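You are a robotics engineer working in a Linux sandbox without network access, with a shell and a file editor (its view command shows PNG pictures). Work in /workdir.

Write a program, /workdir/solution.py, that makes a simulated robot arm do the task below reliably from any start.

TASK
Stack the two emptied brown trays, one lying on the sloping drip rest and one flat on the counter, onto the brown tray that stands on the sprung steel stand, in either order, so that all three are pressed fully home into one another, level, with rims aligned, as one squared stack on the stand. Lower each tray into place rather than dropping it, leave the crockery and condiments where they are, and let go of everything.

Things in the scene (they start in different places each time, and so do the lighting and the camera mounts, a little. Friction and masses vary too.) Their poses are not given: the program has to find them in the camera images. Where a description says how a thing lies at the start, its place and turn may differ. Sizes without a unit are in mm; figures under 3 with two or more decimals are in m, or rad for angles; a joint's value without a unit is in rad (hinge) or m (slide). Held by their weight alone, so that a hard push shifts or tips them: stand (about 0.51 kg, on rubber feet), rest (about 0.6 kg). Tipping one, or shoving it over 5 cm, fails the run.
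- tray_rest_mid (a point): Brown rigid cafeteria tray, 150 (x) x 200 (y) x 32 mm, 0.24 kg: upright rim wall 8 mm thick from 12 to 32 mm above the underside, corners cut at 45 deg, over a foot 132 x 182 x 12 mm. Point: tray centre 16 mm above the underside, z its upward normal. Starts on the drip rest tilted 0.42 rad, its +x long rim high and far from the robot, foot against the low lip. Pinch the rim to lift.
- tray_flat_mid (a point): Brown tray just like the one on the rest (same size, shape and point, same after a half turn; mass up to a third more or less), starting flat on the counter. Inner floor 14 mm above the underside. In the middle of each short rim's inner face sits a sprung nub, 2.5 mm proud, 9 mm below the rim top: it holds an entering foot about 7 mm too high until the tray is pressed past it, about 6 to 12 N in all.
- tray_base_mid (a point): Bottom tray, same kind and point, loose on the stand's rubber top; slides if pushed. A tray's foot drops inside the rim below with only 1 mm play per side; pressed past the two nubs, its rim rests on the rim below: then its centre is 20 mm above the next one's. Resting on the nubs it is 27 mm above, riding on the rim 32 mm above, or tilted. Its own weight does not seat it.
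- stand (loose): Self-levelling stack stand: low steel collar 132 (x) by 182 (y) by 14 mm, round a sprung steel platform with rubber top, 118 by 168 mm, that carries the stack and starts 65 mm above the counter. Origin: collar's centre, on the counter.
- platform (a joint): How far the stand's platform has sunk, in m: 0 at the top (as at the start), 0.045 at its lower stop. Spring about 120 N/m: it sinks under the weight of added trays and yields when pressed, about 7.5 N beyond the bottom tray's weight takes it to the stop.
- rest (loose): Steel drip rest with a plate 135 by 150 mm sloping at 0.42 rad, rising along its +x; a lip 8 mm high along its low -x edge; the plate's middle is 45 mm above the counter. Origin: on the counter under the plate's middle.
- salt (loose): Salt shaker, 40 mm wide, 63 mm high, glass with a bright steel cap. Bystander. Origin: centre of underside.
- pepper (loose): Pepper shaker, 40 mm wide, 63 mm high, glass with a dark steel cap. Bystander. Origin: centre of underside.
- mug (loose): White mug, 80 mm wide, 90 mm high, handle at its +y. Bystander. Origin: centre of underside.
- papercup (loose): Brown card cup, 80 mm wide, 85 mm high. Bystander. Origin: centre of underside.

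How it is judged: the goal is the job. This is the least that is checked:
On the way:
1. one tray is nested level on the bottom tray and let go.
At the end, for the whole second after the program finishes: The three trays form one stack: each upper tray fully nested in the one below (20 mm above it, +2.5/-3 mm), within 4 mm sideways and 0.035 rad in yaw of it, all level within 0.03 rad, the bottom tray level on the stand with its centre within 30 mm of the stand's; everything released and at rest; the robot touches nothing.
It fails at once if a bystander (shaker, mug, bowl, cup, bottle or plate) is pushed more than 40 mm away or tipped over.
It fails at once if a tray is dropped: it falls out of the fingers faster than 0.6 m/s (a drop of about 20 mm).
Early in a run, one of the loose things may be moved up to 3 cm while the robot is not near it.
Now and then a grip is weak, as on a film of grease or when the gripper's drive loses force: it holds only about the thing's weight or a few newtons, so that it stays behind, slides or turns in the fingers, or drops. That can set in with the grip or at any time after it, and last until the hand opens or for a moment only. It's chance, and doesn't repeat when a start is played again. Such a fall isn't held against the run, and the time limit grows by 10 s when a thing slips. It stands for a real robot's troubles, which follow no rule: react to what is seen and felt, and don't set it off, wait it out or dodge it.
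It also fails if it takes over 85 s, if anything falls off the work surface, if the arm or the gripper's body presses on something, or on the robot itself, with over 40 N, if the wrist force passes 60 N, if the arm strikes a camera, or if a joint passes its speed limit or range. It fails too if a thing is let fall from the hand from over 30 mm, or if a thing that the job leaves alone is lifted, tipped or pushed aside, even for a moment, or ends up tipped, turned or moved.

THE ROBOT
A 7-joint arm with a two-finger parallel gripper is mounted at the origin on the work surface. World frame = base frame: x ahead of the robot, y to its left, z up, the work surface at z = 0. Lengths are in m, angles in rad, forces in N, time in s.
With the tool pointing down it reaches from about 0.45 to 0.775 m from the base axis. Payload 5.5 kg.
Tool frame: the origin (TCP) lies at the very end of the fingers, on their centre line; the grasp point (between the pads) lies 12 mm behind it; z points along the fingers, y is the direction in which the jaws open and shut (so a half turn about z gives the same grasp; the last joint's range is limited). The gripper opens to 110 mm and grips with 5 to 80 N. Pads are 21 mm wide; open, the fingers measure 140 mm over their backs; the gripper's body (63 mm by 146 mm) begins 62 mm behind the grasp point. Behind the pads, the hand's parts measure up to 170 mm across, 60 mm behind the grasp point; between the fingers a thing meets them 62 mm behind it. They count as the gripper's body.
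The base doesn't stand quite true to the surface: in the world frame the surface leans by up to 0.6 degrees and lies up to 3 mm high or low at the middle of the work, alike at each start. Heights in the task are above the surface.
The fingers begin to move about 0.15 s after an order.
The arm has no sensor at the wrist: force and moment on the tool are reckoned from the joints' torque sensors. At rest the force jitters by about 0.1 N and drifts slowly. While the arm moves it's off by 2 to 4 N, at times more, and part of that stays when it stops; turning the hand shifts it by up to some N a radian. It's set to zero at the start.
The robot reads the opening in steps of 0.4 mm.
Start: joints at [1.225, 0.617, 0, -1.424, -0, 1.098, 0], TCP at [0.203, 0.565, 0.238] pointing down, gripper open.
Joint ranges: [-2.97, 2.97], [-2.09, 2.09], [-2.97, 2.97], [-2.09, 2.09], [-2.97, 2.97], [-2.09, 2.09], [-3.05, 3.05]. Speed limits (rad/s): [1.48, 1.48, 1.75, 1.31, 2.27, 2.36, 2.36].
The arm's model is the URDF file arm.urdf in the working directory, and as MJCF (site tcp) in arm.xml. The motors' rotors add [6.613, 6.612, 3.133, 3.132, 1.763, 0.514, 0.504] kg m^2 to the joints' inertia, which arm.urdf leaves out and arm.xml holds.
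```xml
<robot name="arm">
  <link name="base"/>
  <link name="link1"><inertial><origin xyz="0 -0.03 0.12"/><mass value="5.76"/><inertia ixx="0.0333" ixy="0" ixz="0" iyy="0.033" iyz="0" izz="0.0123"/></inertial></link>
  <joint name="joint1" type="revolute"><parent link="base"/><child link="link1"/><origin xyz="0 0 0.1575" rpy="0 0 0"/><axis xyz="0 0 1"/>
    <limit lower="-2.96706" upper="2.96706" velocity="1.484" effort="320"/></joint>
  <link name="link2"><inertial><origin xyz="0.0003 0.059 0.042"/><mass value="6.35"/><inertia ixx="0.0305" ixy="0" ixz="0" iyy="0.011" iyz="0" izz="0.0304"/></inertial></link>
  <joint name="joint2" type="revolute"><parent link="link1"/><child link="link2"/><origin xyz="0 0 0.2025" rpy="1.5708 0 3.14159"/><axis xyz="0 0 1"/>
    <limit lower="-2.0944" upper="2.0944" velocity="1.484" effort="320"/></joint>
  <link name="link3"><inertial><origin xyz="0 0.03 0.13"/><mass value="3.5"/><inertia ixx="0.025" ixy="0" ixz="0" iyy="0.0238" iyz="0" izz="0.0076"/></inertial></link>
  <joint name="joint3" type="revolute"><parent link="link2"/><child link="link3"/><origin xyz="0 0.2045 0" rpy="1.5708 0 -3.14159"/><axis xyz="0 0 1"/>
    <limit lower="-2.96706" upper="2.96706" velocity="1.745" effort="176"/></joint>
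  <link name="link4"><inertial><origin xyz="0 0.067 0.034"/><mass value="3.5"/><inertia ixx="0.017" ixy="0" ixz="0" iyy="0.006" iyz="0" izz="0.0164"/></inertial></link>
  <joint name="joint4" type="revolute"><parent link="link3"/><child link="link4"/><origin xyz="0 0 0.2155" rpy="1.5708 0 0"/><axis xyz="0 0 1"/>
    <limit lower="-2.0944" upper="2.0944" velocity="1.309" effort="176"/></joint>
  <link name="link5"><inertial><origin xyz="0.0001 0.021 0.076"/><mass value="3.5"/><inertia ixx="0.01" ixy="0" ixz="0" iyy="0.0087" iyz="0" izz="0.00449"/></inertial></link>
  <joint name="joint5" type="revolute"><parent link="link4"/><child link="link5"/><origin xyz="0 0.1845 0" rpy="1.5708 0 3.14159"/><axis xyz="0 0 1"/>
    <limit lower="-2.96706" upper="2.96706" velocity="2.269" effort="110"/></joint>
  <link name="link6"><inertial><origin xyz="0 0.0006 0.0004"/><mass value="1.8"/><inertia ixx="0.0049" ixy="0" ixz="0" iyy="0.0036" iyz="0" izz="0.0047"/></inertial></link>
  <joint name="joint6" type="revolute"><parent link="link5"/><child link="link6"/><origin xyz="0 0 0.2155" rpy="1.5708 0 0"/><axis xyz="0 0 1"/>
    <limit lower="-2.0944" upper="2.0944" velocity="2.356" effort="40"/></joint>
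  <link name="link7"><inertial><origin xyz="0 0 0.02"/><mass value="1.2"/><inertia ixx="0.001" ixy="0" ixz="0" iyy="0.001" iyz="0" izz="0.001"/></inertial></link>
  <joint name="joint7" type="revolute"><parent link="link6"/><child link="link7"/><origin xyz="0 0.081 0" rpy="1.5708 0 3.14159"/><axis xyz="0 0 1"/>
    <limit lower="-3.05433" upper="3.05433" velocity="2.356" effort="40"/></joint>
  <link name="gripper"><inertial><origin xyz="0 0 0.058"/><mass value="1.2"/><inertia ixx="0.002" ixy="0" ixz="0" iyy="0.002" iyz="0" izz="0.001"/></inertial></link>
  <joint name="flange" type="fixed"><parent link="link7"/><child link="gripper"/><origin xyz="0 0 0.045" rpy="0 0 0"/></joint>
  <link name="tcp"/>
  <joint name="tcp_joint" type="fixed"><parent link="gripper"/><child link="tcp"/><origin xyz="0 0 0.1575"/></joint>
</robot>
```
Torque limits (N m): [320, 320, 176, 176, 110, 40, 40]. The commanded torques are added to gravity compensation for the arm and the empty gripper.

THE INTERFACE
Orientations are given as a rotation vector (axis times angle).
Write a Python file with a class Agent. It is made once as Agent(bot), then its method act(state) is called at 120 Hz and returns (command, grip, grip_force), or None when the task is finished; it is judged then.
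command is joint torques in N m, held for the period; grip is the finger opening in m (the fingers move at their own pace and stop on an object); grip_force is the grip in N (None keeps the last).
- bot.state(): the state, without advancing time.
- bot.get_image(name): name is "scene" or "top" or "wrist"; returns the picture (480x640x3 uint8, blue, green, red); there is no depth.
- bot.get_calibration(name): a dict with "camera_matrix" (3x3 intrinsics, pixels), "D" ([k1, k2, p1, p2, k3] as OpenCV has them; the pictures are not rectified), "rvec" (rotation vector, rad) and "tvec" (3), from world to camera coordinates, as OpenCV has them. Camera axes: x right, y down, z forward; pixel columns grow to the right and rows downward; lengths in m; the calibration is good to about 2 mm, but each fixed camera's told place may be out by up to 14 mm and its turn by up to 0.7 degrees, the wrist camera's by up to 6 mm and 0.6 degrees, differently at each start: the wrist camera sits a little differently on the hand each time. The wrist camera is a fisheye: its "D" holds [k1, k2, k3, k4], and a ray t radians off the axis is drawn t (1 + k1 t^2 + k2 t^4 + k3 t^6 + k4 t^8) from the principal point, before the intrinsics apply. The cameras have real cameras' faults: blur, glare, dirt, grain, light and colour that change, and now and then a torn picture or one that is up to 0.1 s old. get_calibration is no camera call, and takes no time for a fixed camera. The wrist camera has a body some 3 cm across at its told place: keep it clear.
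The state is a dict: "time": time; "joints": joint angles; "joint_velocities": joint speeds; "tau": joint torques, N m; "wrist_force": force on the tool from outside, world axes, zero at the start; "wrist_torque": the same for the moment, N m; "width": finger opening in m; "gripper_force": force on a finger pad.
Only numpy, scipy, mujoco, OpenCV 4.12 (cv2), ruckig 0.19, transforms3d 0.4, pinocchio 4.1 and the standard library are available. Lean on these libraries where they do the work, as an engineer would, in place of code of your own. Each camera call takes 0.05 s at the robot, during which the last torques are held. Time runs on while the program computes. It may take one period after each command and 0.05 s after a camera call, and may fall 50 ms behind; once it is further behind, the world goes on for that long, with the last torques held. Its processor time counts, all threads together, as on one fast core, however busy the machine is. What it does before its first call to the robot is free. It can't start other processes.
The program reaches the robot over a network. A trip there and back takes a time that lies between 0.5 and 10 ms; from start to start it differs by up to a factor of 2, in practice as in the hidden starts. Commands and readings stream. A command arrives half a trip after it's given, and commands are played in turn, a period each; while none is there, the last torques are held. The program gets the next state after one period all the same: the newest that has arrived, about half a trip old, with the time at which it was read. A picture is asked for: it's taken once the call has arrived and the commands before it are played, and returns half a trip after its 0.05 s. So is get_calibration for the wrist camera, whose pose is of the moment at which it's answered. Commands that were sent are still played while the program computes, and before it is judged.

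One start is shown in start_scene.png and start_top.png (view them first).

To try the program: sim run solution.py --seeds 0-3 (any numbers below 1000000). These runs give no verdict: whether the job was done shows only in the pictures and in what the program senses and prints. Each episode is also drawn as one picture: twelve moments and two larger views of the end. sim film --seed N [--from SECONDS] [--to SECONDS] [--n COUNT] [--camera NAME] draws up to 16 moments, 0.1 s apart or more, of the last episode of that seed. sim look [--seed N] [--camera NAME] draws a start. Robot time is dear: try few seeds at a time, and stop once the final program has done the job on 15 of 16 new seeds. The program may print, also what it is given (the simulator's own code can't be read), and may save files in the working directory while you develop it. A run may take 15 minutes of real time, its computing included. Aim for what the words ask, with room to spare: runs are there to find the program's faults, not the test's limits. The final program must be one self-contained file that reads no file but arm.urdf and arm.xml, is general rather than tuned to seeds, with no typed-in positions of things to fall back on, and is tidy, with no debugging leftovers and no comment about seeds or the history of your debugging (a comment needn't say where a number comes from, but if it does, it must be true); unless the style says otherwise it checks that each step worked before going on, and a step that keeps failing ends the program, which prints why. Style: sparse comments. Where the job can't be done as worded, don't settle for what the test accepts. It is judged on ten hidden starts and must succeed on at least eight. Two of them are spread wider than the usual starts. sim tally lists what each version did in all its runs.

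View /workdir/start_scene.png

View /workdir/start_top.png

```bash
cd /workdir; ls -la; cat arm.xml; sim --help; sim run --help; sim film --help; sim look --help; nproc; python3 -V
```

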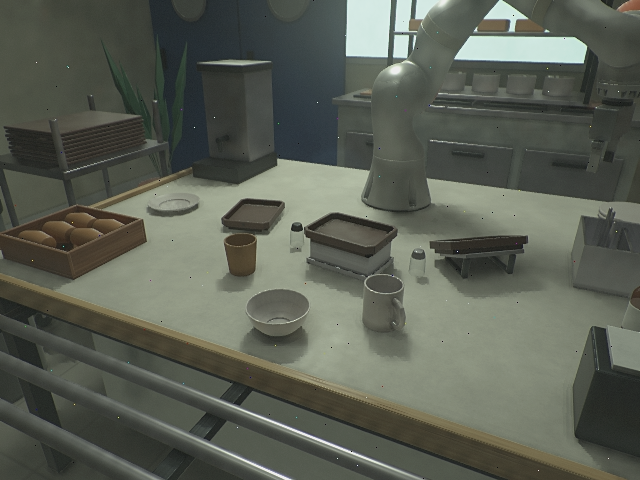

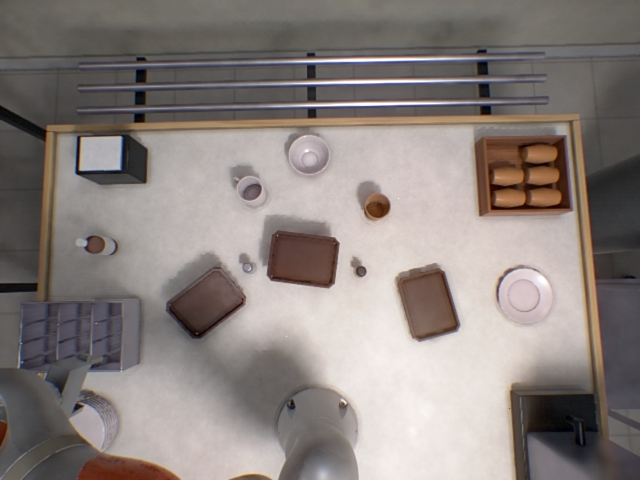

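```text
total 744
drwxr-xr-x  3 agent agent   4096 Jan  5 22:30 .
drwxr-xr-x 23 root  root    4096 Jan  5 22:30 ..
-rw-r--r--  1 agent agent   3287 Jan  1  1970 arm.urdf
-rw-r--r--  1 agent agent   2241 Jan  1  1970 arm.xml
drwxr-xr-x  2 agent agent   4096 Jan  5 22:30 pics
-rw-r--r--  1 agent agent 399214 Jan  1  1970 start_scene.png
-rw-r--r--  1 agent agent 339473 Jan  1  1970 start_top.png
<mujoco model="arm">
  <compiler angle="radian" eulerseq="XYZ"/>
  <worldbody>
    <body name="link1" pos="0 0 0.1575" euler="0 0 0">
      <joint name="joint1" axis="0 0 1" range="-2.96706 2.96706" armature="6.61"/>
      <inertial pos="0 -0.03 0.12" mass="5.76" fullinertia="0.0333 0.033 0.0123 0 0 0"/>
      <body name="link2" pos="0 0 0.2025" euler="1.5708 0 3.14159">
        <joint name="joint2" axis="0 0 1" range="-2.0944 2.0944" armature="6.61"/>
        <inertial pos="0.0003 0.059 0.042" mass="6.35" fullinertia="0.0305 0.011 0.0304 0 0 0"/>
        <body name="link3" pos="0 0.2045 0" euler="1.5708 0 -3.14159">
          <joint name="joint3" axis="0 0 1" range="-2.96706 2.96706" armature="3.13"/>
          <inertial pos="0 0.03 0.13" mass="3.5" fullinertia="0.025 0.0238 0.0076 0 0 0"/>
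          <body name="link4" pos="0 0 0.2155" euler="1.5708 0 0">
            <joint name="joint4" axis="0 0 1" range="-2.0944 2.0944" armature="3.13"/>
            <inertial pos="0 0.067 0.034" mass="3.5" fullinertia="0.017 0.006 0.0164 0 0 0"/>
            <body name="link5" pos="0 0.1845 0" euler="1.5708 0 3.14159">
              <joint name="joint5" axis="0 0 1" range="-2.96706 2.96706" armature="1.76"/>
              <inertial pos="0.0001 0.021 0.076" mass="3.5" fullinertia="0.01 0.0087 0.00449 0 0 0"/>
              <body name="link6" pos="0 0 0.2155" euler="1.5708 0 0">
                <joint name="joint6" axis="0 0 1" range="-2.0944 2.0944" armature="0.514"/>
                <inertial pos="0 0.0006 0.0004" mass="1.8" fullinertia="0.0049 0.0036 0.0047 0 0 0"/>
                <body name="link7" pos="0 0.081 0" euler="1.5708 0 3.14159">
                  <joint name="joint7" axis="0 0 1" range="-3.05433 3.05433" armature="0.504"/>
                  <inertial pos="0 0 0.02" mass="1.2" fullinertia="0.001 0.001 0.001 0 0 0"/>
                  <body name="gripper" pos="0 0 0.045" euler="0 0 0">
                    <inertial pos="0 0 0.058" mass="1.2" diaginertia="0.002 0.002 0.001"/>
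                    <site name="tcp" pos="0 0 0.1575"/>
                  </body>
                </body>
              </body>
            </body>
          </body>
        </body>
      </body>
    </body>
  </worldbody>
</mujoco>usage: sim [-h] {run,look,film,tally} ...

positional arguments:
  {run,look,film,tally}

options:
  -h, --help            show this help message and exit
usage: sim run [-h] [--seeds SEEDS] [--film] program

positional arguments:
  program

options:
  -h, --help     show this help message and exit
  --seeds SEEDS
  --film
usage: sim film [-h] [--seed SEED] [--from START] [--to STOP] [--n N]
                [--camera CAMERA]

options:
  -h, --help       show this help message and exit
  --seed SEED
  --from START
  --to STOP
  --n N
  --camera CAMERA
usage: sim look [-h] [--seed SEED] [--camera CAMERA]

options:
  -h, --help       show this help message and exit
  --seed SEED
  --camera CAMERA
4
Python 3.13.15
```

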